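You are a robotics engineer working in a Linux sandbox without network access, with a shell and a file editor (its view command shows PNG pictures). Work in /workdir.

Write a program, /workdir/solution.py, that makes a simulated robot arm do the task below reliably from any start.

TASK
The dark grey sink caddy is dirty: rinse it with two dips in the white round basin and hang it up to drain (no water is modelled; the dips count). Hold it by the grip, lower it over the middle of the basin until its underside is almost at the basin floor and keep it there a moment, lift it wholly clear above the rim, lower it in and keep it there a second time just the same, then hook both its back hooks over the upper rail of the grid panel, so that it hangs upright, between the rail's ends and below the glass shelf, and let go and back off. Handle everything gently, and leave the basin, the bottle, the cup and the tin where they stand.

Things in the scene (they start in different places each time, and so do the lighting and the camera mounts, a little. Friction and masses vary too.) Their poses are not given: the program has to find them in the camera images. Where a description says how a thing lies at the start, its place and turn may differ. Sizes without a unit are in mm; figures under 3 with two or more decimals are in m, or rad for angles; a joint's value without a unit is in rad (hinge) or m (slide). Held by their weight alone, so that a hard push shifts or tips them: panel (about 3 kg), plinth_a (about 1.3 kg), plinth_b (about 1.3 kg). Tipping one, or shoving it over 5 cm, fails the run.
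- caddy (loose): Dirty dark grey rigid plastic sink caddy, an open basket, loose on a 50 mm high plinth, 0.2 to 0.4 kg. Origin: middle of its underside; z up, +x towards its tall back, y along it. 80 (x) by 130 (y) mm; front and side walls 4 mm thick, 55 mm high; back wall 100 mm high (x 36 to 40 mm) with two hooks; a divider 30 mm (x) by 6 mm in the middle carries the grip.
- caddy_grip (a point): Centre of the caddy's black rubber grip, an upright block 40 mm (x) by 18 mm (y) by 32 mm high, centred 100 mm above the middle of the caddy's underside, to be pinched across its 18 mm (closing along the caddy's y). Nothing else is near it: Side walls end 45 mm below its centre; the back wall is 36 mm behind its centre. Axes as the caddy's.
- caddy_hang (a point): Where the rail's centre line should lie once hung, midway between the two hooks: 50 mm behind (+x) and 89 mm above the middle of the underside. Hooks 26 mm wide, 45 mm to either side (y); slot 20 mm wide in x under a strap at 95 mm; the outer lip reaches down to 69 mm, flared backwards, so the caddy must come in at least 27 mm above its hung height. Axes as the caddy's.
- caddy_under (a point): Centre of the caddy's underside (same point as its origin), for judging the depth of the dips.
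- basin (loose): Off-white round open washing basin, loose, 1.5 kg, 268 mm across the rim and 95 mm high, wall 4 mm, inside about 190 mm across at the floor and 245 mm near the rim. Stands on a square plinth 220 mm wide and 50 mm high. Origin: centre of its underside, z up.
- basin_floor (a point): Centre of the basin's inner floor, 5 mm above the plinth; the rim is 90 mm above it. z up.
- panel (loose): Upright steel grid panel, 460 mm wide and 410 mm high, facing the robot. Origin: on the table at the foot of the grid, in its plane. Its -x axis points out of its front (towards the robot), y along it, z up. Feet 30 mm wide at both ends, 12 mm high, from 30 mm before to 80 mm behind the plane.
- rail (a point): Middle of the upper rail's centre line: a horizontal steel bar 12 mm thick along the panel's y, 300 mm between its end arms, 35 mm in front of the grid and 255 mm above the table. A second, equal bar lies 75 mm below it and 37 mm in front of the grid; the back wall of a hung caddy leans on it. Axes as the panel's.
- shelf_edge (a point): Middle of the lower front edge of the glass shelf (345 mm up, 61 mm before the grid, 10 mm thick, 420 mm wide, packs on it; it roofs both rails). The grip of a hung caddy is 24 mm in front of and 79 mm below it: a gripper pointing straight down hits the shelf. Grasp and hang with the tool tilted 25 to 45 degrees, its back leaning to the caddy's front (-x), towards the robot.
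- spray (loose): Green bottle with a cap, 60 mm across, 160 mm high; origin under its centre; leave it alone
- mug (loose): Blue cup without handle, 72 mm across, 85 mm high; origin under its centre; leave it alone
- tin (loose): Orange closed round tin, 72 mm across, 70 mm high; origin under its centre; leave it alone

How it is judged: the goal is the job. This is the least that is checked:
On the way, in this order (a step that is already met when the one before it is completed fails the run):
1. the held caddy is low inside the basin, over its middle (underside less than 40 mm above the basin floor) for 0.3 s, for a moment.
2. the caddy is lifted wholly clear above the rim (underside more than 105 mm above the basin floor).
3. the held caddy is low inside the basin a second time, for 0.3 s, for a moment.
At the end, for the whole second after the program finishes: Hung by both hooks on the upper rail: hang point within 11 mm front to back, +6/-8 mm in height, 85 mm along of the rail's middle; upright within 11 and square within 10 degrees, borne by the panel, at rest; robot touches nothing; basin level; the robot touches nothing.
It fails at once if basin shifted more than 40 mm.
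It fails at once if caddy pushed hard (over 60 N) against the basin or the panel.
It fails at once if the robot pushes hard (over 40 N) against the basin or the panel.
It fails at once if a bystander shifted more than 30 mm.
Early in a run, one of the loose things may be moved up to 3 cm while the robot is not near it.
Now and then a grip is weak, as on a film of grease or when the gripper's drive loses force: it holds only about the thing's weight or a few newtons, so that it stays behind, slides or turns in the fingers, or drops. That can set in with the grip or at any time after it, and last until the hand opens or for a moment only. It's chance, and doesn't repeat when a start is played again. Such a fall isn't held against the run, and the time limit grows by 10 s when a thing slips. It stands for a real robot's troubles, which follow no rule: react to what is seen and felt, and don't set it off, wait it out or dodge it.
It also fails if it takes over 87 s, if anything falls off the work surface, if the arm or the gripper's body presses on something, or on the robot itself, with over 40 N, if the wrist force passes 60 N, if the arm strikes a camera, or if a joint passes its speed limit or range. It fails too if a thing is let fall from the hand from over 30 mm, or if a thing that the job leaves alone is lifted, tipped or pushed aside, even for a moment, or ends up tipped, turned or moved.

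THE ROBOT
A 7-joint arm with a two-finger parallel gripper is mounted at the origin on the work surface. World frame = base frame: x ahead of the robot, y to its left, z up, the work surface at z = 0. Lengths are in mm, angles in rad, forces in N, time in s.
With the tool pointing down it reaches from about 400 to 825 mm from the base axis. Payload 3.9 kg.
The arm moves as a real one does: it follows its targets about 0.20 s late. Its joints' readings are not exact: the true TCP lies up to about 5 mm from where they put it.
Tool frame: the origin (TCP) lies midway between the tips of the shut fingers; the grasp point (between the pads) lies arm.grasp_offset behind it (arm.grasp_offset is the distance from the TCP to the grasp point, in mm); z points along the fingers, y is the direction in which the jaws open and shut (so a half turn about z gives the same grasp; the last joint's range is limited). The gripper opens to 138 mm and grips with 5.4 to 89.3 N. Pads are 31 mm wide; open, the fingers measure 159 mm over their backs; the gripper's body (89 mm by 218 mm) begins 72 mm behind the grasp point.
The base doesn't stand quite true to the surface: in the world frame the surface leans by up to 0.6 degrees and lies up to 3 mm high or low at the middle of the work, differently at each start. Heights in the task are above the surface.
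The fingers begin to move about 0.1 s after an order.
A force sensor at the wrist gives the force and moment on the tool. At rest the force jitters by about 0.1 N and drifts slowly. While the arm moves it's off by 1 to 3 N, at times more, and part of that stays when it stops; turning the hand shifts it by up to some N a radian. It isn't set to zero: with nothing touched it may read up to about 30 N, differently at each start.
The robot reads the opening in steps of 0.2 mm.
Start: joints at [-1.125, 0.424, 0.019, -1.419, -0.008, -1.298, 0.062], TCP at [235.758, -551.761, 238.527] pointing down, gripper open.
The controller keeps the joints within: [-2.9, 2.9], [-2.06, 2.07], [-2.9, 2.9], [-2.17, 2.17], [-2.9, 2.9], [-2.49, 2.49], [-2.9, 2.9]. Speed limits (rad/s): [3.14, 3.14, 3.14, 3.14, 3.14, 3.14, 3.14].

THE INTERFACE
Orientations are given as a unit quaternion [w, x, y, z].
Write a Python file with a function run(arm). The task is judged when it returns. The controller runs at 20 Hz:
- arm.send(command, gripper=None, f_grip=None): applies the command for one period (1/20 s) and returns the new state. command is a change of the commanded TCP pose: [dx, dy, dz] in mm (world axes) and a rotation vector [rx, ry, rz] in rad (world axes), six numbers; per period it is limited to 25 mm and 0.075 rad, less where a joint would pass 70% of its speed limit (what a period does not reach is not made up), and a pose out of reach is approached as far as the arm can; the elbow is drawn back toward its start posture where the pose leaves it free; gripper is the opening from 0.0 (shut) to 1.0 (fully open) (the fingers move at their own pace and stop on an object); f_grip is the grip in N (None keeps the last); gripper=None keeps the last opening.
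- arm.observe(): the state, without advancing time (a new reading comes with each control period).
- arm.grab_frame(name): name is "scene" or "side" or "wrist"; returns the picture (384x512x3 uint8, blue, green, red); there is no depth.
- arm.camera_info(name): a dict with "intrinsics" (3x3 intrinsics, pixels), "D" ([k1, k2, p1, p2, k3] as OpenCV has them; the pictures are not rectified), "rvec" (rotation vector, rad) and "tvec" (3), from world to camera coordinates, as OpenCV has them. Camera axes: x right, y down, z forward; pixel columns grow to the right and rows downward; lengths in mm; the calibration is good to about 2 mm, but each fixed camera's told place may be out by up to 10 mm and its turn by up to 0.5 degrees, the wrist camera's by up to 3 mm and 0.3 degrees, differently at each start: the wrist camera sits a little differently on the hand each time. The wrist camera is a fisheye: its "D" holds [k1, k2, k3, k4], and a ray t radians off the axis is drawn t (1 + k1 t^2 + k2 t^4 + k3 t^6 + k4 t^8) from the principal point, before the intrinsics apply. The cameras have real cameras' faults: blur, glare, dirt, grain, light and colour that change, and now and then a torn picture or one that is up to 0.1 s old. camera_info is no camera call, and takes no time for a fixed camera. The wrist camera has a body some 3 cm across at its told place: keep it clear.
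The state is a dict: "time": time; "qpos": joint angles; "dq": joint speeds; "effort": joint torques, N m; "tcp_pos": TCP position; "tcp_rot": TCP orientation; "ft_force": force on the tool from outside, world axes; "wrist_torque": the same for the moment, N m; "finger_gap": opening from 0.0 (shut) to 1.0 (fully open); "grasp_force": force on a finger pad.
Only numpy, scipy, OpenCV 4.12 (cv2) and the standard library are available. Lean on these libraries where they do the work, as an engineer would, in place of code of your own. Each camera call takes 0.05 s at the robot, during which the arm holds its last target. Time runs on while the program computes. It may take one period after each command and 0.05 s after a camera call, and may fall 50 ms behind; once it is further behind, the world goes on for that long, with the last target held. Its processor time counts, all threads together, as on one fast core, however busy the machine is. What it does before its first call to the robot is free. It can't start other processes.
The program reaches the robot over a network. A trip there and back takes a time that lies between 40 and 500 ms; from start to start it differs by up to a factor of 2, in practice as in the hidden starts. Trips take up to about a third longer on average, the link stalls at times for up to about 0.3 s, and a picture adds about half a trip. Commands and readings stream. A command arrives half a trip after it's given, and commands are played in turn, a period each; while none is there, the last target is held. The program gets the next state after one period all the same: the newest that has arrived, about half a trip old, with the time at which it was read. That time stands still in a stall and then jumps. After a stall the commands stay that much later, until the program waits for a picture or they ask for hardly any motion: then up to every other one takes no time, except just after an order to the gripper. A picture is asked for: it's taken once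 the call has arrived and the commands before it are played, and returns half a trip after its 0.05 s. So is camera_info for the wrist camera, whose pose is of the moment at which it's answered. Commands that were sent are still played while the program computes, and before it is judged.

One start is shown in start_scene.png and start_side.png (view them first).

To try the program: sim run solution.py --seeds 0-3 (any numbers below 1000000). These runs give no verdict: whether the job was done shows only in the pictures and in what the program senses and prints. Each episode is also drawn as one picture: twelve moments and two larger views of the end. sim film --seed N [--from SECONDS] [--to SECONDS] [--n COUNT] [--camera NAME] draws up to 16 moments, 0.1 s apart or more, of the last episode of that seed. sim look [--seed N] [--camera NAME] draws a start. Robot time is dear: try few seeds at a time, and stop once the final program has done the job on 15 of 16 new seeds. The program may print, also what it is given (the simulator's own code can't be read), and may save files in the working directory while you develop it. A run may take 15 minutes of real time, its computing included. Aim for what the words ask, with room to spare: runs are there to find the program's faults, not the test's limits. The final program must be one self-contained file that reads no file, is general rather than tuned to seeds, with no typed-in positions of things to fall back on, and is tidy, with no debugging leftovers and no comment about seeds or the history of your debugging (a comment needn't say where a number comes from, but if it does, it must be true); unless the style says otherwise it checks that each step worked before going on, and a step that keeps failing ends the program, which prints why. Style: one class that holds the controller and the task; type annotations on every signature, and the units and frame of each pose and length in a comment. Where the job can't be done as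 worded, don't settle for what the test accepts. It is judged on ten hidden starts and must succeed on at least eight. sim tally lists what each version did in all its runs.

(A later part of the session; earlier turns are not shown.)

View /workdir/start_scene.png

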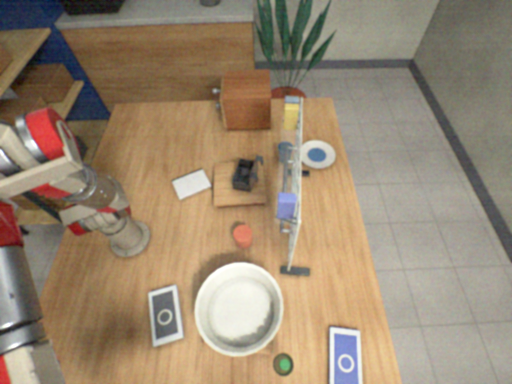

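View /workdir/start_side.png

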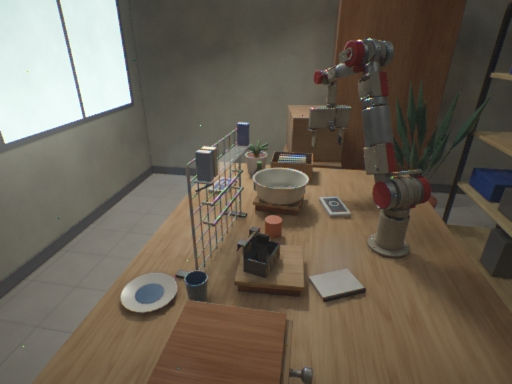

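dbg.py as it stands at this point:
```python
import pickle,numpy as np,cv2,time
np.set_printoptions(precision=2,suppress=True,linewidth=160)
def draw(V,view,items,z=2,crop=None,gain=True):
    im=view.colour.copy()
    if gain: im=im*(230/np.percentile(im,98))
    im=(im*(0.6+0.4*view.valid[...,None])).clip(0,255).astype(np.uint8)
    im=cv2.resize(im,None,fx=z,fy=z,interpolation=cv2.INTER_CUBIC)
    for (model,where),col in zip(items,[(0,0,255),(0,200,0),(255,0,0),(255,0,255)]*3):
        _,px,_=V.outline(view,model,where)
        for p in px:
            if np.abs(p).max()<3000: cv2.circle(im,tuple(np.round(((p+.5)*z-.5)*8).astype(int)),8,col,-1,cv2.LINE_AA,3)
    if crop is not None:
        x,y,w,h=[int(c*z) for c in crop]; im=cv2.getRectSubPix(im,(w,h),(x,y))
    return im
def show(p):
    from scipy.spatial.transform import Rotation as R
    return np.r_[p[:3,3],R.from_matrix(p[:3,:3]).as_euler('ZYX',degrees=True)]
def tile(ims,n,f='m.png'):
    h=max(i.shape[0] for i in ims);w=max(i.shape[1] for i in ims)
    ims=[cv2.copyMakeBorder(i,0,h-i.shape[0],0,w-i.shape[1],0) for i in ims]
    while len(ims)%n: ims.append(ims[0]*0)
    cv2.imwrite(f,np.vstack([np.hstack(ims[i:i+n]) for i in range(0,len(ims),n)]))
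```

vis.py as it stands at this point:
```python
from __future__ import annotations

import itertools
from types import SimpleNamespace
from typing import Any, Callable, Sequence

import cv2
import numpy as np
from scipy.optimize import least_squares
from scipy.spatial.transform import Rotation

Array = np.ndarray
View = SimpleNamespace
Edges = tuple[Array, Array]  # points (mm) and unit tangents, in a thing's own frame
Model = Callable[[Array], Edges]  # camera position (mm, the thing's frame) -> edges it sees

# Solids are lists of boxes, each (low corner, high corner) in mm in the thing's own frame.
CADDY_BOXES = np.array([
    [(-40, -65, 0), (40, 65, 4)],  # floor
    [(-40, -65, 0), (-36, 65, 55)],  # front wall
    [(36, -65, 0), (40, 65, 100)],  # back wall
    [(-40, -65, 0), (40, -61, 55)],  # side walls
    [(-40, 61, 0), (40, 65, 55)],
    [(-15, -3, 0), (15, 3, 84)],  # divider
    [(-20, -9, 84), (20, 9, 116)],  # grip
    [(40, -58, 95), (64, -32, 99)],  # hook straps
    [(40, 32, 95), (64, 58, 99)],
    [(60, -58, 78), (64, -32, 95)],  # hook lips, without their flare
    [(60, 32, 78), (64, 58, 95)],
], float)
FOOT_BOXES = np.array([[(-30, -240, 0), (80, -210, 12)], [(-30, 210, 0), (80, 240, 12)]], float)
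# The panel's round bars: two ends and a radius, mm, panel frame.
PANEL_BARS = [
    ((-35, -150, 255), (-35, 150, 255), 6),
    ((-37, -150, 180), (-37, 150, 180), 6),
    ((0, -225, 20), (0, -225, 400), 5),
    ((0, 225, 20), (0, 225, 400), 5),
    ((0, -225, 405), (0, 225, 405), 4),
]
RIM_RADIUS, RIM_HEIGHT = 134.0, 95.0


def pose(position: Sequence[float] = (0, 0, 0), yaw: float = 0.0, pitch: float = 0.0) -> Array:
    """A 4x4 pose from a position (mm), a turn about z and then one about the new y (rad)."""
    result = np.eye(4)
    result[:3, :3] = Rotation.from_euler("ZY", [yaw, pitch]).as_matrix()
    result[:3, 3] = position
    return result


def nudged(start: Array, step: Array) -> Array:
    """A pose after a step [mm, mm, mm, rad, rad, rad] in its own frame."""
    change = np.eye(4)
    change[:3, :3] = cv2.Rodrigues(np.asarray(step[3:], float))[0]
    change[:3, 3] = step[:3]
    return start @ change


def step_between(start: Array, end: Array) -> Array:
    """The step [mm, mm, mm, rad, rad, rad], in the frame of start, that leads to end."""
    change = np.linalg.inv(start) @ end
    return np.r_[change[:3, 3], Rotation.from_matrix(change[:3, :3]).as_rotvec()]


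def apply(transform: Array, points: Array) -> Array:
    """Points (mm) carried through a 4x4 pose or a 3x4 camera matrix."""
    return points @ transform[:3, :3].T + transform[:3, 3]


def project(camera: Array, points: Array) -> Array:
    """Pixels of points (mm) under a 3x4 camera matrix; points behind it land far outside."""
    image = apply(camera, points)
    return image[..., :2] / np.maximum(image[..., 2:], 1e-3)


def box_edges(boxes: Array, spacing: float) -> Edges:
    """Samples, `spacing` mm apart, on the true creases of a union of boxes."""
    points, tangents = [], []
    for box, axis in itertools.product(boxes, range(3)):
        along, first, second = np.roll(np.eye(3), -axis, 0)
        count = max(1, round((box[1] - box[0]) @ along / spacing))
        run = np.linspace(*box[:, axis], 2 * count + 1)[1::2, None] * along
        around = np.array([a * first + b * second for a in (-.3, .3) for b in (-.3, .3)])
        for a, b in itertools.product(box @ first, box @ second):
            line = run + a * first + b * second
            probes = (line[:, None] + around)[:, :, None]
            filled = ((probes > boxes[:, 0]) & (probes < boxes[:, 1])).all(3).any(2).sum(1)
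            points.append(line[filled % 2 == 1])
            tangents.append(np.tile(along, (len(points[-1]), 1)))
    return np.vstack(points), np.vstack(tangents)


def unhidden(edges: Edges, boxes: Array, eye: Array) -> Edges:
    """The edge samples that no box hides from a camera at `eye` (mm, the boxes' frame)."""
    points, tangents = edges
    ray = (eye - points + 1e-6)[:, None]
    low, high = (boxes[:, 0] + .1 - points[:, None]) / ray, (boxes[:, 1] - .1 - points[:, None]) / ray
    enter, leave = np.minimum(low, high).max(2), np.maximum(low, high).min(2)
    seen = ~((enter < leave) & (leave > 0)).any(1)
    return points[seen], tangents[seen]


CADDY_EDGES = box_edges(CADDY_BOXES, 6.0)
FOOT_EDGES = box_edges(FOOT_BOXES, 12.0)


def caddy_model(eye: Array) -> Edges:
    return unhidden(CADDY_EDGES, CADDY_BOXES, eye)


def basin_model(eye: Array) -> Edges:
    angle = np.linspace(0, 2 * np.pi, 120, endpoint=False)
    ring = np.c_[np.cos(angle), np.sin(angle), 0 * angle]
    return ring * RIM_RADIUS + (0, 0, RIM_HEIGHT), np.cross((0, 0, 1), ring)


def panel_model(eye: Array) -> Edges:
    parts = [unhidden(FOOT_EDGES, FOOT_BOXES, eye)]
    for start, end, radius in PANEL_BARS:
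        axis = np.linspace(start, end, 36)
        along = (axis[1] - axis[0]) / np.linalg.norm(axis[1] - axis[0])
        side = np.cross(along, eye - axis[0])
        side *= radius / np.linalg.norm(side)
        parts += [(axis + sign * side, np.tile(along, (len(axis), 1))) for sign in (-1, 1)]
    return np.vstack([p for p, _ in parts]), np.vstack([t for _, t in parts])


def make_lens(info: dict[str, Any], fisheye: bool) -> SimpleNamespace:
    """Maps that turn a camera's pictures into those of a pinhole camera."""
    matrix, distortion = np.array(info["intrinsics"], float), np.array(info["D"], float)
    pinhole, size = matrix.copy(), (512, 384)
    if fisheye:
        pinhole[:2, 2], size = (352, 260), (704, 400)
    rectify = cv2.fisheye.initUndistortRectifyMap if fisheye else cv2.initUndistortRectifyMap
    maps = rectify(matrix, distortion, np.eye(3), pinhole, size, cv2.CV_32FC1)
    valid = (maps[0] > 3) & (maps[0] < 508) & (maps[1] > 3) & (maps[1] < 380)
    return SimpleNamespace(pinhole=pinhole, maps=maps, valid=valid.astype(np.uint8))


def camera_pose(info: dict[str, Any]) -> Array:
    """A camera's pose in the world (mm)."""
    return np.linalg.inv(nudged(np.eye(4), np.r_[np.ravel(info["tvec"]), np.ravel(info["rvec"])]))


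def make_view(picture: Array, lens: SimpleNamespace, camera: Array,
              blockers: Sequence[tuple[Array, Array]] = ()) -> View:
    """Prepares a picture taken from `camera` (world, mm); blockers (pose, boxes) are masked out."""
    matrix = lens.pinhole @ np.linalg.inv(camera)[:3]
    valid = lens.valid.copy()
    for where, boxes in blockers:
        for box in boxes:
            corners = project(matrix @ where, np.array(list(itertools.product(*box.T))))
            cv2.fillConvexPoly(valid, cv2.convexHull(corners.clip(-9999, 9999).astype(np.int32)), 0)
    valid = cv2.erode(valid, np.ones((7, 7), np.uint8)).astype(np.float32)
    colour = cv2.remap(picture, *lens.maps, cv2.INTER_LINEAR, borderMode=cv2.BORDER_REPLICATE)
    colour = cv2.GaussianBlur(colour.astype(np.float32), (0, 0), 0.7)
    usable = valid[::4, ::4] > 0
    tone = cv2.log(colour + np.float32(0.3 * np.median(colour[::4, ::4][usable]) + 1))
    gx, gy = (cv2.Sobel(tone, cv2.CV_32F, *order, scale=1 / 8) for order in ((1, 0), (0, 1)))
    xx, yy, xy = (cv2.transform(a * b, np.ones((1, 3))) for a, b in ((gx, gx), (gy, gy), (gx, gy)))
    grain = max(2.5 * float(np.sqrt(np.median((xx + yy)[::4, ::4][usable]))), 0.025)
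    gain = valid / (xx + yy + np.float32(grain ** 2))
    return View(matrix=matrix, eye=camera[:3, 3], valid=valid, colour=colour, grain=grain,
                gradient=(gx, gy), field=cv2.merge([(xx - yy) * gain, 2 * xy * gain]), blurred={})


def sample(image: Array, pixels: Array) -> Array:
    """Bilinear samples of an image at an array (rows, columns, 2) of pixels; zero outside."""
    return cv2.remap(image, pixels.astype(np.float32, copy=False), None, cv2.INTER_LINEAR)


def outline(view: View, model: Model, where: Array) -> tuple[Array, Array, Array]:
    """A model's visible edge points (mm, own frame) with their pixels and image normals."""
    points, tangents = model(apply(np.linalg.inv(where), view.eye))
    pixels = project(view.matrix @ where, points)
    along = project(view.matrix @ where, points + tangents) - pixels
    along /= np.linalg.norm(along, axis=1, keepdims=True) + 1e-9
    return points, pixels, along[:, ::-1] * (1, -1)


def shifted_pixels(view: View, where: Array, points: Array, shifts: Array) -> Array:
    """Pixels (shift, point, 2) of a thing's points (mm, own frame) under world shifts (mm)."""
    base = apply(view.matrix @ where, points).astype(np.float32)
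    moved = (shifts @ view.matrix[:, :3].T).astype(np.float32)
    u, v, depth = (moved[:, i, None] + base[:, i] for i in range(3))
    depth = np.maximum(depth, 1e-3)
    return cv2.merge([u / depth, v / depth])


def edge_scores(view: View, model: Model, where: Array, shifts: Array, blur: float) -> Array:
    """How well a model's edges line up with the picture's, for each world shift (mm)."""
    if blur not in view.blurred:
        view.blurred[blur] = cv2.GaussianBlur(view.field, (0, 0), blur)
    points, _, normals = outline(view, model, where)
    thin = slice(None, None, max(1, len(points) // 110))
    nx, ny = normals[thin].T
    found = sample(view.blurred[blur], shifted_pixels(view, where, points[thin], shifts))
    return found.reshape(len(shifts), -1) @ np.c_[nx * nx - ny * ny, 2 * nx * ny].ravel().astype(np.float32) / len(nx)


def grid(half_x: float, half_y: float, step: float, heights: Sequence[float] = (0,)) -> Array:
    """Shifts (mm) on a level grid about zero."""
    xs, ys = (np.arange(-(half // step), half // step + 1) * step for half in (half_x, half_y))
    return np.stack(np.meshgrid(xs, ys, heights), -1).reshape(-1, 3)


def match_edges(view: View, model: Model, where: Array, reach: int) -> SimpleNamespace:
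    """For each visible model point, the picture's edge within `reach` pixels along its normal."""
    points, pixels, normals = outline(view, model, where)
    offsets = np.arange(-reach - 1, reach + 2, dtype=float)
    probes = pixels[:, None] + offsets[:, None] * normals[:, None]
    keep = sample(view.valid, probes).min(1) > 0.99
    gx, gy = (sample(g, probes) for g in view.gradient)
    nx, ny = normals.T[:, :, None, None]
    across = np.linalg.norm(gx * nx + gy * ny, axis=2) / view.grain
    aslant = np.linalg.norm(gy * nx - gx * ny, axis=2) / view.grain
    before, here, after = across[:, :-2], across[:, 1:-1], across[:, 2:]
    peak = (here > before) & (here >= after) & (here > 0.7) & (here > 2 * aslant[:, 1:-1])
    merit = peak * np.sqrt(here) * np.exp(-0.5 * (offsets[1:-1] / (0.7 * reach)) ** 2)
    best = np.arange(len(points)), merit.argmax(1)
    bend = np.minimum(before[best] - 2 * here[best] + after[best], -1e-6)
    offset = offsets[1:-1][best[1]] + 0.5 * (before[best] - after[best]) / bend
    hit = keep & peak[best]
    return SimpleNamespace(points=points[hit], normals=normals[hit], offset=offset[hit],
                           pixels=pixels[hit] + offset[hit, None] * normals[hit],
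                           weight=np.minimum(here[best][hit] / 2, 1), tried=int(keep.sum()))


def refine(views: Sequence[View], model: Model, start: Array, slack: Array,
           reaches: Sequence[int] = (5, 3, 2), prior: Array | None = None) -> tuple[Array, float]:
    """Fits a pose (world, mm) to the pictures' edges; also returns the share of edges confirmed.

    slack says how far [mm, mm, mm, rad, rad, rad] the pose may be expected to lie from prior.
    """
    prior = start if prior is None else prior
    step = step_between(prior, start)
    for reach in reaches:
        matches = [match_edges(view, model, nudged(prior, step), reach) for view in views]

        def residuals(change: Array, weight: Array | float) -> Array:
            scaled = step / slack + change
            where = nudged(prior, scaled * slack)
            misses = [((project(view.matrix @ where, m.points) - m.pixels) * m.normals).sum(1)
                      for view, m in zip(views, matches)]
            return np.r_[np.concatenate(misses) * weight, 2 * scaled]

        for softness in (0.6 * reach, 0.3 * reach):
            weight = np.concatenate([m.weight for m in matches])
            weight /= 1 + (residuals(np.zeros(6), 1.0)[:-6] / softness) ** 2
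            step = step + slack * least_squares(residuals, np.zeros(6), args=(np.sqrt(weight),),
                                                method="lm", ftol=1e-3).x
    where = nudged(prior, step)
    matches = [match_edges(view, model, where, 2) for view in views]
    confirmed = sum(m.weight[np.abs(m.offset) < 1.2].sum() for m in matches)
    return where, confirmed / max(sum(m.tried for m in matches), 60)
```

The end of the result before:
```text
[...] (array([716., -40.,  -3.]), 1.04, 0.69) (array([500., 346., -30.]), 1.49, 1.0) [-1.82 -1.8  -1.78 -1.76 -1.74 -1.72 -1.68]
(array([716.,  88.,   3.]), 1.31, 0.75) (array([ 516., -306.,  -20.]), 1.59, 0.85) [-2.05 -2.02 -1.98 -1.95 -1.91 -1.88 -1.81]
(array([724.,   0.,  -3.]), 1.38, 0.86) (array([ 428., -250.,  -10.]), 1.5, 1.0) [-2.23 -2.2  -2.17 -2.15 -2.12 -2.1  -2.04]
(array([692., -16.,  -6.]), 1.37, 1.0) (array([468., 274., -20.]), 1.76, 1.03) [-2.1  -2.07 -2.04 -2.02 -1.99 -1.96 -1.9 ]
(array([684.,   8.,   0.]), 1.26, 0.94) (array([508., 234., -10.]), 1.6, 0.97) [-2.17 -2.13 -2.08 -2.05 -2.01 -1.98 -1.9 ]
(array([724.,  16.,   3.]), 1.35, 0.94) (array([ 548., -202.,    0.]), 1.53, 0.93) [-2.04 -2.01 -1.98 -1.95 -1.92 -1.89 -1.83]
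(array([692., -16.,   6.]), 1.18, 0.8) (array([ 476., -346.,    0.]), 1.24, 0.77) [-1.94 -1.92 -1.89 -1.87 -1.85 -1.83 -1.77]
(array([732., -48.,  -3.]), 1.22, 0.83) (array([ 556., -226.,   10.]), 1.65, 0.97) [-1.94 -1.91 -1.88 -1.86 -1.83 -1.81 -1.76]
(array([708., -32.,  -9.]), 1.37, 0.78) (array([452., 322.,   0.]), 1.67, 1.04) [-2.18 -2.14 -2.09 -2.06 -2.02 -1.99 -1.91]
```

```bash
cd /workdir; cat > solution.py <<'E'
"""Rinses the sink caddy with two dips in the basin and hangs it on the panel's upper rail.

Things are found by fitting their edges to pictures: roughly in the two fixed cameras, then
exactly in the wrist camera just before each is used.

Units: mm, rad, N, s. A "pose" is a 4x4 matrix, in the world (base) frame unless a comment says
otherwise. A "target" is a TCP pose without roll: [x, y, z, yaw, tilt] in the world frame, where
tilt leans the tool's back away from the yaw direction.
"""
from __future__ import annotations

import itertools
from types import SimpleNamespace
from typing import Any, Sequence

import cv2
import numpy as np
from scipy import ndimage
from scipy.optimize import least_squares
from scipy.spatial.transform import Rotation

Array = np.ndarray
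Edges = tuple[Array, Array]  # points (mm) and unit tangents, in a thing's own frame
Shape = SimpleNamespace  # edges(eye) -> Edges seen from eye; dark: points (mm) that look dark
Lens = SimpleNamespace  # see make_lens
View = SimpleNamespace  # see make_view

# ---- The robot ----
PERIOD = 0.05  # s
START_JOINTS = np.array([-1.125, 0.424, 0.019, -1.419, -0.008, -1.298, 0.062])  # rad
# Each joint's axis and the link that follows it (mm, in that joint's frame), fitted to readings.
JOINT_AXES = np.array([(0, 0, 1), (0, 1, 0), (0, 0, 1), (0, -1, 0), (0, 0, 1), (0, -1, 0), (0, 0, 1)])
LINKS = np.array([(0, 65.6, 233.9), (0, 0, 501.9), (0, -57.04, 0), (0, 0, 406.12),
                  (0, -41.37, 0), (0, 0, 342.84), (0, 0, 0)])
ELBOW_EASY, ELBOW_MOST = 2.13, 2.19  # rad; past its 2.17 limit the controller swings the elbow out
FULL_OPENING, WORK_OPENING = 138.0, 70.0  # mm between the pads
GRIP_FORCE = 45.0  # N

# ---- The things: mm, each in its own frame. Boxes are (low corner, high corner). ----
CADDY_BOXES = np.array([
    [(-40, -65, 0), (40, 65, 4)],  # floor
    [(-40, -65, 0), (-36, 65, 55)],  # front wall
    [(36, -65, 0), (40, 65, 100)],  # back wall
    [(-40, -65, 0), (40, -61, 55)],  # side walls
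    [(-40, 61, 0), (40, 65, 55)],
    [(-15, -3, 0), (15, 3, 84)],  # divider
    [(-20, -9, 84), (20, 9, 116)],  # grip
    [(40, -58, 95), (64, -32, 99)],  # hook straps
    [(40, 32, 95), (64, 58, 99)],
    [(60, -58, 78), (64, -32, 95)],  # hook lips, without their flare
    [(60, 32, 78), (64, 58, 95)],
], float)
GRIP, GRIP_WIDTH = np.array([0, 0, 100.0]), 18.0
HANG_POINT = np.array([50, 0, 89.0])
FOOT_BOXES = np.array([[(-30, -240, 0), (80, -210, 12)], [(-30, 210, 0), (80, 240, 12)]], float)
PANEL_BARS = [  # two ends and a radius: upper rail, lower rail, posts, top bar
    ((-35, -150, 255), (-35, 150, 255), 6),
    ((-37, -150, 180), (-37, 150, 180), 6),
    ((0, -225, 20), (0, -225, 400), 5),
    ((0, 225, 20), (0, 225, 400), 5),
    ((0, -225, 405), (0, 225, 405), 4),
]
RAIL = np.array([-35, 0, 255.0])
RIM_RADIUS, RIM_HEIGHT, BASIN_FLOOR = 134.0, 95.0, 5.0
PLINTH_HEIGHT = 50.0

# ---- The plan ----
TIME_LIMIT, SLIP_EXTRA = 87.0, 10.0  # s
HANGING_TILTS = np.radians([33, 31, 29, 27, 26])  # tool tilts that clear the shelf, best first
STEEP_TILTS = np.radians([20, 15, 10, 5, 0])  # for a caddy too near the base for those
DIP_HEIGHT, CLEAR_HEIGHT = 15.0, 128.0  # mm, the caddy's underside above the basin floor
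CARRY_HEIGHT = 190.0  # mm, the caddy's underside above the table
HOOK_LIFT = 38.0  # mm above the hung height while coming in over the rail
# How far [mm, mm, mm, rad, rad, rad] a fit may be expected to lie from its first guess.
STANDING_SLACK = np.array([20, 20, 8, 0.012, 0.012, 0.2])
LOOSE_SLACK = np.array([20, 20, 20, 0.2, 0.2, 0.2])
HELD_SLACK = np.array([10, 5, 10, 0.02, 0.2, 0.03])
GOOD_FIT = 0.35  # least share of a shape's edges that a picture must confirm


# ---- Geometry ----
def pose(position: Sequence[float] = (0, 0, 0), yaw: float = 0.0, pitch: float = 0.0) -> Array:
    """A pose from a position (mm), a turn about z and then one about the new y (rad)."""
    result = np.eye(4)
    result[:3, :3] = Rotation.from_euler("ZY", [yaw, pitch]).as_matrix()
    result[:3, 3] = position
    return result


def nudged(start: Array, step: Array) -> Array:
    """A pose after a step [mm, mm, mm, rad, rad, rad] in its own frame."""
    change = np.eye(4)
    change[:3, :3] = cv2.Rodrigues(np.asarray(step[3:], float))[0]
    change[:3, 3] = step[:3]
    return start @ change


def step_between(start: Array, end: Array) -> Array:
    """The step [mm, mm, mm, rad, rad, rad], in the frame of start, that leads to end."""
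    change = np.linalg.inv(start) @ end
    return np.r_[change[:3, 3], Rotation.from_matrix(change[:3, :3]).as_rotvec()]


def apply(transform: Array, points: Array) -> Array:
    """Points (mm) carried through a pose or a 3x4 camera matrix."""
    return points @ transform[:3, :3].T + transform[:3, 3]


def yaw_of(where: Array) -> float:
    """The heading (rad, world) of an upright thing's x axis."""
    return float(np.arctan2(where[1, 0], where[0, 0]))


def target_pose(target: Array) -> Array:
    """The TCP pose of a target."""
    return pose(target[:3], target[3], -target[4]) @ np.diag([1, -1, -1, 1])


def pose_target(tcp: Array) -> Array:
    """The target nearest to a TCP pose."""
    yaw = np.arctan2(tcp[0, 1], -tcp[1, 1])
    return np.r_[tcp[:3, 3], yaw, np.arctan2(tcp[2, 0], -tcp[2, 2])]


def forward_kinematics(joints: Array) -> Array:
    """The TCP pose for joint angles (rad)."""
    tcp = np.eye(4)
    for axis, link, angle in zip(JOINT_AXES, LINKS, joints):
        tcp[:3, :3] = tcp[:3, :3] @ cv2.Rodrigues(axis * angle)[0]
        tcp[:3, 3] += tcp[:3, :3] @ link
    return tcp @ np.diag([-1, -1, 1, 1])


def reachable(target: Array, elbow_limit: float = ELBOW_EASY) -> bool:
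    """Whether the arm reaches a target with its elbow unswung and bent less than the limit (rad)."""
    goal = target_pose(target)

    def residuals(joints: Array) -> Array:
        miss = (forward_kinematics(joints) - goal)[:3] / (1, 1, 1, 300)
        return np.r_[miss.ravel(), 0.05 * (joints[2] - START_JOINTS[2])]

    bearing = np.arctan2(target[1], target[0])
    guess = np.r_[bearing, START_JOINTS[1:6], bearing - target[3] + 0.01]
    fit = least_squares(residuals, guess, method="lm", xtol=1e-4)
    return bool(fit.cost < 1e-5 and abs(fit.x[3]) < elbow_limit and abs(fit.x[6]) < 2.8)


# ---- Shapes ----
def box_edges(boxes: Array, spacing: float) -> Edges:
    """Samples, `spacing` mm apart, on the true creases of a union of boxes."""
    points, tangents = [], []
    for box, axis in itertools.product(boxes, range(3)):
        along, first, second = np.roll(np.eye(3), -axis, 0)
        count = max(1, round((box[1] - box[0]) @ along / spacing))
        line = np.linspace(*box[:, axis], 2 * count + 1)[1::2, None] * along
        around = np.array([a * first + b * second for a in (-.3, .3) for b in (-.3, .3)])
        for a, b in itertools.product(box @ first, box @ second):
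            edge = line + a * first + b * second
            probes = (edge[:, None] + around)[:, :, None]
            filled = ((probes > boxes[:, 0]) & (probes < boxes[:, 1])).all(3).any(2).sum(1)
            points.append(edge[filled % 2 == 1])
            tangents.append(np.tile(along, (len(points[-1]), 1)))
    return np.vstack(points), np.vstack(tangents)


def unhidden(edges: Edges, boxes: Array, eye: Array) -> Edges:
    """The edge samples that no box hides from a camera at `eye` (mm, the boxes' frame)."""
    points, tangents = edges
    ray = (eye - points + 1e-6)[:, None]
    low = (boxes[:, 0] + 0.1 - points[:, None]) / ray
    high = (boxes[:, 1] - 0.1 - points[:, None]) / ray
    enter, leave = np.minimum(low, high).max(2), np.maximum(low, high).min(2)
    seen = ~((enter < leave) & (leave > 0)).any(1)
    return points[seen], tangents[seen]


CADDY_CREASES, FOOT_CREASES = box_edges(CADDY_BOXES, 6.0), box_edges(FOOT_BOXES, 12.0)


def caddy_edges(eye: Array) -> Edges:
    """The caddy's creases that can be seen from `eye` (mm, caddy frame)."""
    return unhidden(CADDY_CREASES, CADDY_BOXES, eye)


def basin_edges(_eye: Array) -> Edges:
    """The basin's rim, which is the same from every side."""
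    angle = np.linspace(0, 2 * np.pi, 160, endpoint=False)
    ring = np.c_[np.cos(angle), np.sin(angle), np.zeros_like(angle)]
    return ring * RIM_RADIUS + (0, 0, RIM_HEIGHT), np.cross((0, 0, 1), ring)


def panel_edges(eye: Array) -> Edges:
    """The feet's creases and the bars' outlines as seen from `eye` (mm, panel frame)."""
    parts = [unhidden(FOOT_CREASES, FOOT_BOXES, eye)]
    for start, end, radius in PANEL_BARS:
        axis = np.linspace(start, end, 48)
        along = (axis[1] - axis[0]) / np.linalg.norm(axis[1] - axis[0])
        side = np.cross(along, eye - axis[0])
        side *= radius / np.linalg.norm(side)
        parts += [(axis + sign * side, np.tile(along, (len(axis), 1))) for sign in (-1, 1)]
    return np.vstack([points for points, _ in parts]), np.vstack([along for _, along in parts])


CADDY = Shape(edges=caddy_edges, dark=np.array(
    [*itertools.product((-30, 0, 30), (-55, -20, 20, 55), (10, 45)),
     *itertools.product((38,), (-50, -20, 20, 50), (85,)), GRIP]))
BASIN = Shape(edges=basin_edges, dark=None)
PANEL = Shape(edges=panel_edges,
              dark=np.array([*itertools.product(range(-20, 80, 10), (-225, 225), (8.0,))]))


def hand_boxes(opening: float) -> Array:
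    """Boxes (mm, tool frame) that cover the hand in the wrist picture, pads `opening` mm apart."""
    half = opening / 2
    return np.array([[(-100, -150, -90), (15, 150, -83)],
                     [(-16, half, -84), (16, half + 11, 0)],
                     [(-16, -half - 11, -84), (16, -half, 0)]])


# ---- Pictures ----
def make_lens(info: dict[str, Any], fisheye: bool) -> Lens:
    """Maps that turn a camera's pictures into those of a pinhole camera."""
    matrix, distortion = np.array(info["intrinsics"], float), np.array(info["D"], float)
    pinhole, size = matrix.copy(), (512, 384)  # pixels
    if fisheye:
        pinhole[:2, 2], size = (352, 260), (704, 400)
    rectify = cv2.fisheye.initUndistortRectifyMap if fisheye else cv2.initUndistortRectifyMap
    maps = rectify(matrix, distortion, np.eye(3), pinhole, size, cv2.CV_32FC1)
    valid = (maps[0] > 3) & (maps[0] < 508) & (maps[1] > 3) & (maps[1] < 380)
    return Lens(pinhole=pinhole, maps=maps, valid=valid.astype(np.uint8), cell=40 if fisheye else 8)


def camera_pose(info: dict[str, Any]) -> Array:
    """A camera's pose from its calibration."""
    return np.linalg.inv(nudged(np.eye(4), np.r_[np.ravel(info["tvec"]), np.ravel(info["rvec"])]))


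def project(matrix: Array, points: Array) -> Array:
    """Pixels of points (mm) under a 3x4 camera matrix; points behind it land far outside."""
    image = apply(matrix, points)
    return image[:, :2] / np.maximum(image[:, 2:], 1e-3)


def make_view(picture: Array, lens: Lens, camera: Array) -> View:
    """A picture taken from the pose `camera`, with the maps that the searches need.

    field holds each pixel's edge direction as a doubled angle, shortened where the edge is
    weaker than the picture's grain; dark says how much darker a pixel is than its surroundings.
    """
    colour = cv2.remap(picture, *lens.maps, cv2.INTER_LINEAR, borderMode=cv2.BORDER_REPLICATE)
    colour = cv2.GaussianBlur(colour.astype(np.float32), (0, 0), 0.7)
    tone = cv2.log(colour + np.float32(0.3 * np.median(colour[::4, ::4]) + 1))
    gx, gy = (cv2.Sobel(tone, cv2.CV_32F, *order, scale=1 / 8) for order in ((1, 0), (0, 1)))
    xx, yy, xy = (cv2.transform(a * b, np.ones((1, 3))) for a, b in ((gx, gx), (gy, gy), (gx, gy)))
    grain = max(2.5 * float(np.sqrt(np.median((xx + yy)[::4, ::4]))), 0.025)
    gain = 1 / (xx + yy + np.float32(grain ** 2))
    light = cv2.log(np.maximum.reduce(cv2.split(colour)) + 5)
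    cells = cv2.resize(light, None, fx=1 / lens.cell, fy=1 / lens.cell, interpolation=cv2.INTER_AREA)
    surroundings = cv2.resize(ndimage.percentile_filter(cells, 65, 9), light.shape[::-1])
    return View(matrix=lens.pinhole @ np.linalg.inv(camera)[:3], eye=camera[:3, 3], grain=grain,
                valid=lens.valid.astype(np.float32), gradient=(gx, gy),
                field=cv2.merge([(xx - yy) * gain, 2 * xy * gain]),
                dark=((surroundings - light) / 0.7).clip(0, 1))


def masked(view: View, where: Array, boxes: Array) -> View:
    """The view without the pixels covered by boxes (mm, in the frame of the pose `where`)."""
    valid = np.ones_like(view.valid)
    for box in boxes:
        corners = project(view.matrix @ where, np.array(list(itertools.product(*box.T))))
        cv2.fillConvexPoly(valid, cv2.convexHull(corners.clip(-9999, 9999).astype(np.int32)), 0)
    return View(**{**vars(view), "valid": view.valid * cv2.erode(valid, np.ones((7, 7), np.uint8))})


def sample(image: Array, pixels: Array) -> Array:
    """Bilinear samples of an image at an array (rows, columns, 2) of pixels; zero outside."""
    return cv2.remap(image, pixels.astype(np.float32, copy=False), None, cv2.INTER_LINEAR)


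def outline(view: View, shape: Shape, where: Array) -> tuple[Array, Array, Array]:
    """A shape's visible edge points (mm, own frame) with their pixels and normals in the view."""
    points, tangents = shape.edges(apply(np.linalg.inv(where), view.eye))
    pixels = project(view.matrix @ where, points)
    along = project(view.matrix @ where, points + tangents) - pixels
    along /= np.linalg.norm(along, axis=1, keepdims=True) + 1e-9
    return points, pixels, along[:, ::-1] * (1, -1)


def grid(half_x: float, half_y: float, step: float, heights: Sequence[float] = (0,)) -> Array:
    """Shifts (mm, world) on level grids about zero."""
    xs, ys = (np.arange(-(half // step), half // step + 1) * step for half in (half_x, half_y))
    return np.stack(np.meshgrid(xs, ys, heights), -1).reshape(-1, 3)


def turned(where: Array, half: float, step: float) -> list[Array]:
    """A pose turned about its z axis by up to `half` degrees either way."""
    return [where @ pose(yaw=yaw) for yaw in np.radians(np.arange(-half, half + 1, step))]


def shifted_pixels(view: View, where: Array, points: Array, shifts: Array) -> Array:
    """Pixels (shift, point, 2) of a thing's points (mm, own frame) under shifts (mm, world)."""
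    base = apply(view.matrix @ where, points).astype(np.float32)
    moved = (shifts @ view.matrix[:, :3].T).astype(np.float32)
    u, v, depth = (moved[:, i, None] + base[:, i] for i in range(3))
    depth = np.maximum(depth, 1e-3)
    return cv2.merge([u / depth, v / depth])


def search(views: Sequence[View], shape: Shape, guesses: Sequence[Array], shifts: Array,
           blur: float, keep: int = 1) -> list[Array]:
    """The `keep` poses, among all guesses under all shifts (mm, world), that suit the views best."""
    scores = np.zeros((len(guesses), len(shifts)))
    for view in views:
        field = cv2.GaussianBlur(view.field * view.valid[..., None], (0, 0), blur)
        dark = view.dark * view.valid
        for score, guess in zip(scores, guesses):
            points, _, normals = outline(view, shape, guess)
            thin = slice(None, None, max(1, len(points) // 110))
            nx, ny = normals[thin].T.astype(np.float32)
            found = sample(field, shifted_pixels(view, guess, points[thin], shifts))
            score += found.reshape(len(shifts), -1) @ np.c_[nx**2 - ny**2, 2 * nx * ny].ravel() / len(nx)
            if shape.dark is not None:
                score += 0.4 * sample(dark, shifted_pixels(view, guess, shape.dark, shifts)).mean(1)
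    best = np.argsort(-scores.max(1))[:keep]
    return [pose(shifts[scores[i].argmax()]) @ guesses[i] for i in best]


def match_edges(view: View, shape: Shape, where: Array, reach: int) -> SimpleNamespace:
    """For each visible point of a shape, the picture's edge within `reach` pixels of it."""
    points, pixels, normals = outline(view, shape, where)
    offsets = np.arange(-reach - 1, reach + 2, dtype=float)
    probes = pixels[:, None] + offsets[:, None] * normals[:, None]
    usable = sample(view.valid, probes).min(1) > 0.99
    gx, gy = (sample(gradient, probes) for gradient in view.gradient)
    nx, ny = normals.T[:, :, None, None]
    across = np.linalg.norm(gx * nx + gy * ny, axis=2) / view.grain
    aslant = np.linalg.norm(gy * nx - gx * ny, axis=2) / view.grain
    before, here, after = across[:, :-2], across[:, 1:-1], across[:, 2:]
    peak = (here > before) & (here >= after) & (here > 0.7) & (here > 2 * aslant[:, 1:-1])
    merit = peak * np.sqrt(here) * np.exp(-0.5 * (offsets[1:-1] / (0.7 * reach)) ** 2)
    best = np.arange(len(points)), merit.argmax(1)
    bend = np.minimum(before[best] - 2 * here[best] + after[best], -1e-6)
    offset = offsets[1:-1][best[1]] + 0.5 * (before[best] - after[best]) / bend
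    hit = usable & peak[best]
    return SimpleNamespace(points=points[hit], normals=normals[hit], offset=offset[hit],
                           pixels=pixels[hit] + offset[hit, None] * normals[hit],
                           weight=np.minimum(here[best][hit] / 2, 1), tried=int(usable.sum()))


def refine(views: Sequence[View], shape: Shape, start: Array, slack: Array) -> tuple[Array, float]:
    """Fits a pose to the views' edges; also returns the share of the shape's edges confirmed."""
    scaled = np.zeros(6)  # the step from start, in units of slack
    for reach in (5, 3, 2):
        matches = [match_edges(view, shape, nudged(start, scaled * slack), reach) for view in views]

        def residuals(change: Array, weight: Array | float) -> Array:
            where = nudged(start, (scaled + change) * slack)
            misses = [((project(view.matrix @ where, m.points) - m.pixels) * m.normals).sum(1)
                      for view, m in zip(views, matches)]
            return np.r_[np.concatenate(misses) * weight, 2 * (scaled + change)]

        for softness in (0.6 * reach, 0.3 * reach):  # pixels
            trust = np.concatenate([m.weight for m in matches])
            trust /= 1 + (residuals(np.zeros(6), 1.0)[:-6] / softness) ** 2
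            scaled = scaled + least_squares(residuals, np.zeros(6), args=(np.sqrt(trust),),
                                            method="lm", ftol=1e-3).x
    result = nudged(start, scaled * slack)
    matches = [match_edges(view, shape, result, 2) for view in views]
    confirmed = sum(m.weight[np.abs(m.offset) < 1.2].sum() for m in matches)
    return result, float(confirmed / max(sum(m.tried for m in matches), 60))


def best_fit(views: Sequence[View], shape: Shape, starts: Sequence[Array],
             slack: Array) -> tuple[Array, float]:
    """The best confirmed of the fits from several first guesses, and its share."""
    return max((refine(views, shape, start, slack) for start in starts), key=lambda fit: fit[1])


class Setback(Exception):
    """A step did not work; the caddy is to be found and gripped afresh."""


class CaddyTask:
    """The arm's controller and the task."""

    def __init__(self, arm: Any) -> None:
        self.arm = arm
        self.state: dict[str, Any] = arm.observe()
        self.command = pose_target(forward_kinematics(START_JOINTS))  # the target last sent
        self.opening = FULL_OPENING  # mm, as last ordered
        self.deadline = TIME_LIMIT  # s
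        self.lens = Lens()  # of the wrist camera
        self.mount = np.eye(4)  # the wrist camera's pose in the tool frame
        self.basin, self.panel, self.caddy = np.eye(4), np.eye(4), np.eye(4)  # last known poses
        self.plinth_spot = np.zeros(3)  # mm, world: where the caddy stood at first
        self.held: Array | None = None  # the caddy's pose in the tool frame while it is gripped
        self.held_at_first = np.eye(4)  # the same, just after the fingers closed
        self.dips = 0

    # ---- Controller ----
    def tcp(self) -> Array:
        """The TCP pose as last read."""
        result = pose(self.state["tcp_pos"])
        result[:3, :3] = Rotation.from_quat(self.state["tcp_rot"], scalar_first=True).as_matrix()
        return result

    def gap(self) -> float:
        """The distance between the pads as last read, mm."""
        return self.state["finger_gap"] * FULL_OPENING

    def report(self, text: str) -> None:
        print(f"{self.state['time']:5.1f} s  {text}")

    def step(self, target: Array) -> None:
        """Sends one period's command, and notices a caddy that has left the fingers."""
        turn = target_pose(target)[:3, :3] @ target_pose(self.command)[:3, :3].T
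        change = np.r_[target[:3] - self.command[:3], Rotation.from_matrix(turn).as_rotvec()]
        self.state = self.arm.send(change, gripper=self.opening / FULL_OPENING, f_grip=GRIP_FORCE)
        self.command = np.array(target)
        if self.held is not None:
            if self.gap() < GRIP_WIDTH - 5:
                self.held = None
                self.deadline = TIME_LIMIT + SLIP_EXTRA
                raise Setback("the caddy has left the fingers")
            self.caddy = self.tcp() @ self.held

    def wait(self, seconds: float) -> None:
        for _ in range(round(seconds / PERIOD)):
            self.step(self.command)

    def force(self) -> Array:
        """The force on the tool (N, world axes), with the sensor's unknown offset."""
        return np.array(self.state["ft_force"])

    def plan(self, targets: Sequence[Array], speed: float) -> Array:
        """One target per period along straight legs (at `speed` mm/s) with rounded corners."""
        corners = np.array([self.command, *targets])
        legs = np.diff(corners, axis=0)
        seconds = np.maximum(np.linalg.norm(legs[:, :3], axis=1) / speed,
                             np.linalg.norm(legs[:, 3:], axis=1) / 0.8)
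        times = np.r_[0, np.cumsum(seconds + 1e-6)]
        half = 2 if speed < 100 else 5  # periods over which the speed is ramped
        ticks = np.arange(-half, np.ceil(times[-1] / PERIOD) + half + 1) * PERIOD
        path = np.stack([np.interp(ticks, times, column) for column in corners.T], 1)
        window = np.hanning(2 * half + 3)[1:-1]
        return ndimage.convolve1d(path, window / window.sum(), axis=0, mode="nearest")[1:]

    def move(self, *targets: Array, speed: float = 280.0, within: float = 3.0,
             force_limit: float = 15.0) -> None:
        """Moves through targets and rests `within` mm of the last; retreats if it meets force (N)."""
        unloaded = self.force()
        for _ in range(3):
            path = self.plan(targets, speed)
            trail = [self.state]
            for tick, target in enumerate([*path, *[path[-1]] * 45]):
                self.step(target)
                if self.state["time"] > trail[-1]["time"]:
                    trail.append(self.state)
                if len(trail) > 2 and all(np.linalg.norm(state["ft_force"] - unloaded) > force_limit
                                          for state in trail[-2:]):
                    self.retreat(trail[max(0, len(trail) - 8)]["tcp_pos"])
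                    raise Setback("met an unexpected force")
                miss = step_between(self.tcp(), target_pose(path[-1]))
                there = np.linalg.norm(miss[:3]) < within and np.linalg.norm(miss[3:]) < 0.015
                if tick >= len(path) and there and self.at_rest(trail):
                    return
            if np.linalg.norm(miss[:3]) < within + 1.5 and np.linalg.norm(miss[3:]) < 0.025:
                return
            # The arm was held back by a limit, and what it missed is not made up.
            self.command, targets = pose_target(self.tcp()), targets[-1:]
        raise Setback("the arm does not reach its target")

    @staticmethod
    def at_rest(trail: Sequence[dict[str, Any]]) -> bool:
        """Whether the last few readings show the TCP moving at under 8 mm/s."""
        if len(trail) < 3:
            return False
        travel = np.linalg.norm(trail[-1]["tcp_pos"] - trail[-3]["tcp_pos"])
        return bool(travel < 8 * (trail[-1]["time"] - trail[-3]["time"]))

    def retreat(self, position: Array) -> None:
        """Takes the TCP back at once to a position (mm, world) that it has just passed."""
        for target in self.plan([np.r_[position, self.command[3:]]], 300.0):
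            self.step(target)
        self.wait(0.5)

    def set_fingers(self, opening: float) -> None:
        """Orders an opening (mm) and waits until the fingers have stopped there or on something."""
        self.opening = opening
        for _ in range(50):
            self.step(self.command)
            gripping = opening == 0 and self.state["grasp_force"] > 0.6 * GRIP_FORCE
            if gripping or abs(self.gap() - opening) < 3:
                return

    def look(self) -> View:
        """A wrist picture, taken at rest, with the hand masked out."""
        picture = self.arm.grab_frame("wrist")
        self.state = self.arm.observe()
        view = make_view(picture, self.lens, self.tcp() @ self.mount)
        return masked(view, self.tcp(), hand_boxes(self.gap()))

    def fixed_views(self) -> list[View]:
        views = []
        for name in ("scene", "side"):
            info = self.arm.camera_info(name)
            views.append(make_view(self.arm.grab_frame(name), make_lens(info, False), camera_pose(info)))
        return views

    # ---- Targets ----
    def grasp_target(self, caddy: Array, tilt: float, offset: Sequence[float] = (0, 0, 0)) -> Array:
        """The target that grasps a caddy with the tool tilted (rad), plus an offset (mm, caddy frame)."""
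        tcp = caddy @ target_pose(np.r_[GRIP + offset, 0, tilt]) @ pose((0, 0, self.arm.grasp_offset))
        return pose_target(tcp)

    def carry_target(self, caddy: Array, point: Array = np.zeros(3)) -> Array:
        """The target that gives the held caddy a pose, exactly so at `point` (mm, caddy frame)."""
        target = pose_target(caddy @ np.linalg.inv(self.held))
        target[:3] += apply(caddy, point) - apply(target_pose(target) @ self.held, point)
        return target

    def hung_pose(self, before: float = 0.0, above: float = 0.0) -> Array:
        """The caddy's pose with its hang point so many mm before and above the rail's middle."""
        rail = pose(apply(self.panel, RAIL), yaw_of(self.panel))
        return rail @ pose((-before, 0, above)) @ pose(-HANG_POINT)

    def easy_yaw(self, position: Array, tilt: float, offsets: Sequence[Sequence[float]]) -> float:
        """The least yaw (rad) of a caddy at `position` (mm, world) that leaves the elbow room.

        The grasp must be in reach at all the offsets (mm, caddy frame).
        """
        for yaw in -np.sign(position[1]) * np.radians(np.arange(0, 81, 10)):
            if all(reachable(self.grasp_target(pose(position, yaw), tilt, offset), ELBOW_EASY - 0.04)
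                   for offset in offsets):
                return float(yaw)
        raise RuntimeError("a place that the caddy must go to is out of reach")

    def travel(self, goal: Array) -> None:
        """Rises, then crosses to a target on a way that keeps clear of the base and the panel."""
        height = CARRY_HEIGHT + GRIP[2] - self.arm.grasp_offset  # mm, of the TCP
        way = []
        if self.command[2] < height - 60:
            way.append(np.r_[self.command[:2], height - 30, self.command[3:]])
        gate = apply(self.panel, RAIL - (135, 0, 0))
        if (self.command[1] - gate[1]) * (goal[1] - gate[1]) < -100 ** 2:
            way.append(np.r_[gate[:2], height + 10, (self.command[3:] + goal[3:]) / 2])
        self.move(*way, goal, speed=280.0 if self.held is not None else 380.0)

    # ---- Finding things ----
    def survey(self) -> None:
        """Calibrates the wrist camera and finds the three things roughly in the fixed cameras."""
        info = self.arm.camera_info("wrist")
        self.state = self.arm.observe()
        self.lens, self.mount = make_lens(info, True), np.linalg.inv(self.tcp()) @ camera_pose(info)
        views = self.fixed_views()
        # The searches cover the table ahead of the robot, as far as the arm can work on it.
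        self.basin = search(views, BASIN, [pose((550, 0, PLINTH_HEIGHT))], grid(280, 520, 8), 1.5)[0]
        self.panel = search(views, PANEL, turned(pose((720, 0, 0)), 24, 3), grid(160, 200, 8), 1.5)[0]
        self.caddy = self.spot_caddy(views, [PLINTH_HEIGHT], 50)
        self.plinth_spot = self.caddy[:3, 3].copy()

    @staticmethod
    def spot_caddy(views: Sequence[View], heights: Sequence[float], half_turn: float) -> Array:
        """The rough pose of a caddy standing at one of the heights (mm), turned within +- degrees."""
        guesses = [guess for y in (-250, 250) for guess in turned(pose((520, y, 0)), half_turn, 10)]
        return search(views, CADDY, guesses, grid(220, 250, 8, heights), 1.5)[0]

    def locate(self, name: str, shape: Shape, guesses: Sequence[Array], shifts: Array,
               slack: Array = STANDING_SLACK) -> Array:
        """Finds a standing thing's pose with the wrist camera, among guesses and shifts (mm, world)."""
        for _ in range(3):
            view = self.look()
            if self.held is not None:
                self.check_hold(view)
                view = masked(view, self.caddy, CADDY_BOXES)
            found, share = best_fit([view], shape, search([view], shape, guesses, shifts, 2.5, 3), slack)
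            if share > GOOD_FIT:
                return found
        raise Setback(f"cannot make out the {name}")

    def check_hold(self, view: View) -> None:
        """Measures how the caddy sits in the fingers."""
        self.caddy = self.tcp() @ self.held
        found, share = refine([view], CADDY, self.caddy, HELD_SLACK)
        if share < 0.6:
            swung = [self.caddy @ pose(GRIP, pitch=pitch) @ pose(-GRIP)
                     for pitch in np.radians(np.arange(-16, 17, 2))]
            slides = grid(16, 0, 2, np.arange(-28, 7, 2)) @ self.caddy[:3, :3].T
            starts = [self.caddy, *search([view], CADDY, swung, slides, 2.0, 3)]
            found, share = best_fit([view], CADDY, starts, HELD_SLACK)
        if share > GOOD_FIT:
            self.caddy, self.held = found, np.linalg.inv(self.tcp()) @ found

    # ---- The steps ----
    def choose_tilt(self) -> float:
        """The best tool tilt (rad) at which the caddy can be grasped where it stands."""
        options = [*((tilt, ELBOW_EASY) for tilt in HANGING_TILTS), (HANGING_TILTS[-1], ELBOW_MOST),
                   *((tilt, ELBOW_EASY) for tilt in STEEP_TILTS)]
        for tilt, elbow_limit in options:
            if reachable(self.grasp_target(self.caddy, tilt), elbow_limit):
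                return float(tilt)
        raise RuntimeError("the caddy is out of reach")

    def pick(self) -> float:
        """Looks at the caddy closely and grips it; returns the tool's tilt (rad)."""
        self.opening = FULL_OPENING
        self.travel(self.grasp_target(self.caddy, self.choose_tilt(), (-45, 0, 115)))
        self.caddy = self.locate("caddy", CADDY, turned(self.caddy, 30, 5), grid(56, 56, 4))
        tilt = self.choose_tilt()
        self.move(self.grasp_target(self.caddy, tilt, (-12, 0, 50)))
        self.caddy = self.locate("caddy", CADDY, turned(self.caddy, 6, 3), grid(33, 33, 3))
        self.opening = WORK_OPENING
        self.move(self.grasp_target(self.caddy, tilt, (-3, 0, 35)), self.grasp_target(self.caddy, tilt),
                  speed=90.0, within=2.0, force_limit=10.0)
        self.set_fingers(0.0)
        if abs(self.gap() - GRIP_WIDTH) > 4:
            raise Setback("the fingers did not close on the grip")
        self.held = np.linalg.inv(self.tcp()) @ self.caddy
        self.check_hold(self.look())
        self.held_at_first = self.held
        self.report(f"gripped, tool tilted {np.degrees(tilt):.0f} degrees")
        self.move(self.command + (0, 0, 25, 0, 0), speed=90.0)
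        self.check_hold(self.look())
        return tilt

    def rinse(self, tilt: float) -> None:
        """Dips the held caddy until two dips are done."""
        lookout = (-60, 0, CLEAR_HEIGHT + 15)  # mm from the basin floor's middle, caddy axes
        floor = apply(self.basin, np.array([0, 0, BASIN_FLOOR]))
        yaw = self.easy_yaw(floor, tilt, [(-20, 0, DIP_HEIGHT), lookout])
        self.travel(self.carry_target(pose(floor, yaw) @ pose(lookout)))
        self.basin = self.locate("basin", BASIN, [self.basin], grid(54, 54, 3))
        floor = apply(self.basin, np.array([0, 0, BASIN_FLOOR]))
        clear, low = (pose(floor + (0, 0, height), yaw) for height in (CLEAR_HEIGHT, DIP_HEIGHT))
        self.move(self.carry_target(clear))
        while self.dips < 2:
            self.move(self.carry_target(low), speed=130.0, force_limit=10.0)
            self.check_hold(self.look())
            self.wait(0.5)
            self.dips += 1
            self.report(f"dip {self.dips}: underside {self.caddy[2, 3] - floor[2]:.0f} mm above the floor")
            self.move(self.carry_target(clear), speed=150.0)
            self.check_hold(self.look())

    def hang(self) -> None:
        """Brings the hooks over the rail, lowers the caddy onto it, lets go and backs off."""
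        self.travel(self.carry_target(self.hung_pose(95, HOOK_LIFT)))
        self.panel = self.locate("panel", PANEL, turned(self.panel, 8, 1), grid(48, 60, 3))
        for before in (45, 12):
            self.move(self.carry_target(self.hung_pose(before, HOOK_LIFT), HANG_POINT), speed=90.0,
                      force_limit=7.0)
            self.panel = self.locate("panel", PANEL, [self.panel], grid(4, 4, 2))
        self.move(self.carry_target(self.hung_pose(1, HOOK_LIFT - 5), HANG_POINT), speed=40.0,
                  within=1.2, force_limit=7.0)
        self.move(self.carry_target(self.hung_pose(1, 6), HANG_POINT), speed=35.0, within=2.0,
                  force_limit=9.0)
        self.check_hold(self.look())
        if not self.lower_until_borne(12.0):
            raise Setback("felt no rail under the hooks")
        self.let_go()
        self.move(pose_target(target_pose(self.command) @ pose((0, 0, -100))), speed=120.0)
        self.check_hung()

    def lower_until_borne(self, depth: float) -> bool:
        """Lowers the caddy by at most `depth` mm until something takes its weight."""
        unloaded = self.force()
        path = self.plan([self.command - (0, 0, depth, 0, 0)], 6.0)
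        for target in [*path, *[path[-1]] * 14]:
            self.step(target)
            if self.force()[2] - unloaded[2] > 3.0:
                self.step(np.r_[self.command[:2], self.state["tcp_pos"][2], self.command[3:]])
                self.wait(0.3)
                return True
        return False

    def let_go(self) -> None:
        self.held = None
        self.set_fingers(WORK_OPENING)

    def check_hung(self) -> None:
        """Confirms with the wrist camera that the caddy hangs on the upper rail."""
        self.caddy = self.locate("caddy", CADDY, [self.hung_pose()], grid(12, 12, 3), LOOSE_SLACK)
        miss = step_between(self.hung_pose() @ pose(HANG_POINT), self.caddy @ pose(HANG_POINT))
        self.report(f"hang point off by {miss[:3].round(1)} mm, {np.degrees(miss[3:]).round(1)} degrees")

    def run(self) -> None:
        self.survey()
        tilt = self.pick()
        self.rinse(tilt)
        self.hang()


def run(arm: Any) -> None:
    CaddyTask(arm).run()
E
cat > tail.py <<'E'


# ======== development recorder ========
import pickle as _pk, hashlib as _h, traceback as _tb
_run, _bf, _rf = run, best_fit, refine
_R = dict(states=[], pics=[], fits=[])
class _Arm:
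    def __init__(s, a): s.a = a; s.grasp_offset = a.grasp_offset; s.task=None
    def observe(s): return s.a.observe()
    def camera_info(s, n):
        c = s.a.camera_info(n); _R['info_' + n] = c; return c
    def send(s, c, **k):
        st = s.a.send(c, **k); _R['states'].append((s.task.command.copy(), st)); return st
    def grab_frame(s, n):
        im = s.a.grab_frame(n); t=s.task
        _R['pics'].append(dict(name=n, im=im, state=s.a.observe(), mount=t.mount, held=t.held)); return im
def refine(views, shape, start, slack):
    r = _rf(views, shape, start, slack)
    _R['fits'].append((len(_R['pics']) - 1, 'CADDY' if shape is CADDY else 'BASIN' if shape is BASIN else 'PANEL', start, r[0], r[1]))
    return r
def run(arm):
    a = _Arm(arm); t = CaddyTask(a); a.task = t
    try:
        t.run()
    except Exception:
        print(_tb.format_exc()[-700:])
    finally:
        n = _h.md5(_R['pics'][0]['im'].tobytes()).hexdigest()[:5]
        print('rec', n); _pk.dump(_R, open('d/r_%s.pkl' % n, 'wb'))
E
cat > dev.sh <<'E'
cat solution.py $2 tail.py > dev.py; sim run dev.py --seeds $1
E
cat > rep.py <<'E'
import sys
from dbg import *
import solution as S
from solution import *
def tp(s):
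    T=np.eye(4);T[:3,:3]=Rotation.from_quat(s['tcp_rot'],scalar_first=True).as_matrix();T[:3,3]=s['tcp_pos'];return T
def load(n): return pickle.load(open(f'd/r_{n}.pkl','rb'))
def getview(R,i):
    p=R['pics'][i];info=R['info_'+p['name']];w=p['name']=='wrist';L=make_lens(info,w)
    v=make_view(p['im'],L,tp(p['state'])@p['mount'] if w else camera_pose(info))
    if w: v=masked(v,tp(p['state']),hand_boxes(p['state']['finger_gap']*138))
    v.colour=cv2.remap(p['im'],*L.maps,cv2.INTER_LINEAR).astype(np.float32);return v
def bests(R,i):
    out={}
    for f in R['fits']:
        if f[0]==i and f[4]>out.get(f[1],(0,-1))[1]: out[f[1]]=(f[3],f[4])
    return out
if __name__=='__main__':
    R=load(sys.argv[1]);ims=[]
    sel=[int(a) for a in sys.argv[2:]]
    for i,p in enumerate(R['pics']):
        b=bests(R,i);txt=''
        for k,(w,q) in b.items():
            if k=='PANEL': w=w@pose(RAIL)
            txt+=f' {k} {show(w)} {q:.2f}'
            if k=='CADDY' and p['held'] is not None:
                h=np.linalg.inv(tp(p['state']))@w@pose(GRIP); txt+=f" held {h[:3,3]} {np.degrees(pose_target(np.linalg.inv(h))[3:])}"
        print(i,p['name'],round(p['state']['time'],1),txt)
        if (p['name']=='wrist' and not sel) or i in sel:
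            im=draw(S,getview(R,i),[(getattr(S,k),w) for k,(w,q) in b.items()],1.4 if sel else .7);cv2.putText(im,str(i),(5,20),0,.7,(0,255,255),2);ims.append(im)
    tile(ims,2 if sel else 4)
E
sh dev.sh 0
```

```text
seed 0: ran (44.35 s, 0.88 s of it while the program computed)
  peaks (forces smoothed over 0.04 s; joint_speed as a share of its limit): {'wrist_N': 7.77, 'joint_speed': 0.49}
  printed:
      9.0 s  gripped, tool tilted 33 degrees
     20.3 s  dip 1: underside 15 mm above the floor
     25.5 s  dip 2: underside 13 mm above the floor
     42.9 s  hang point off by [ 2.9  0.3 -3.6] mm, [ 0.5 -1.1  0.2] degrees
    rec 26a54
seed 0 drawn, picture: /workdir/pics/film_15_0.png
1 run
```

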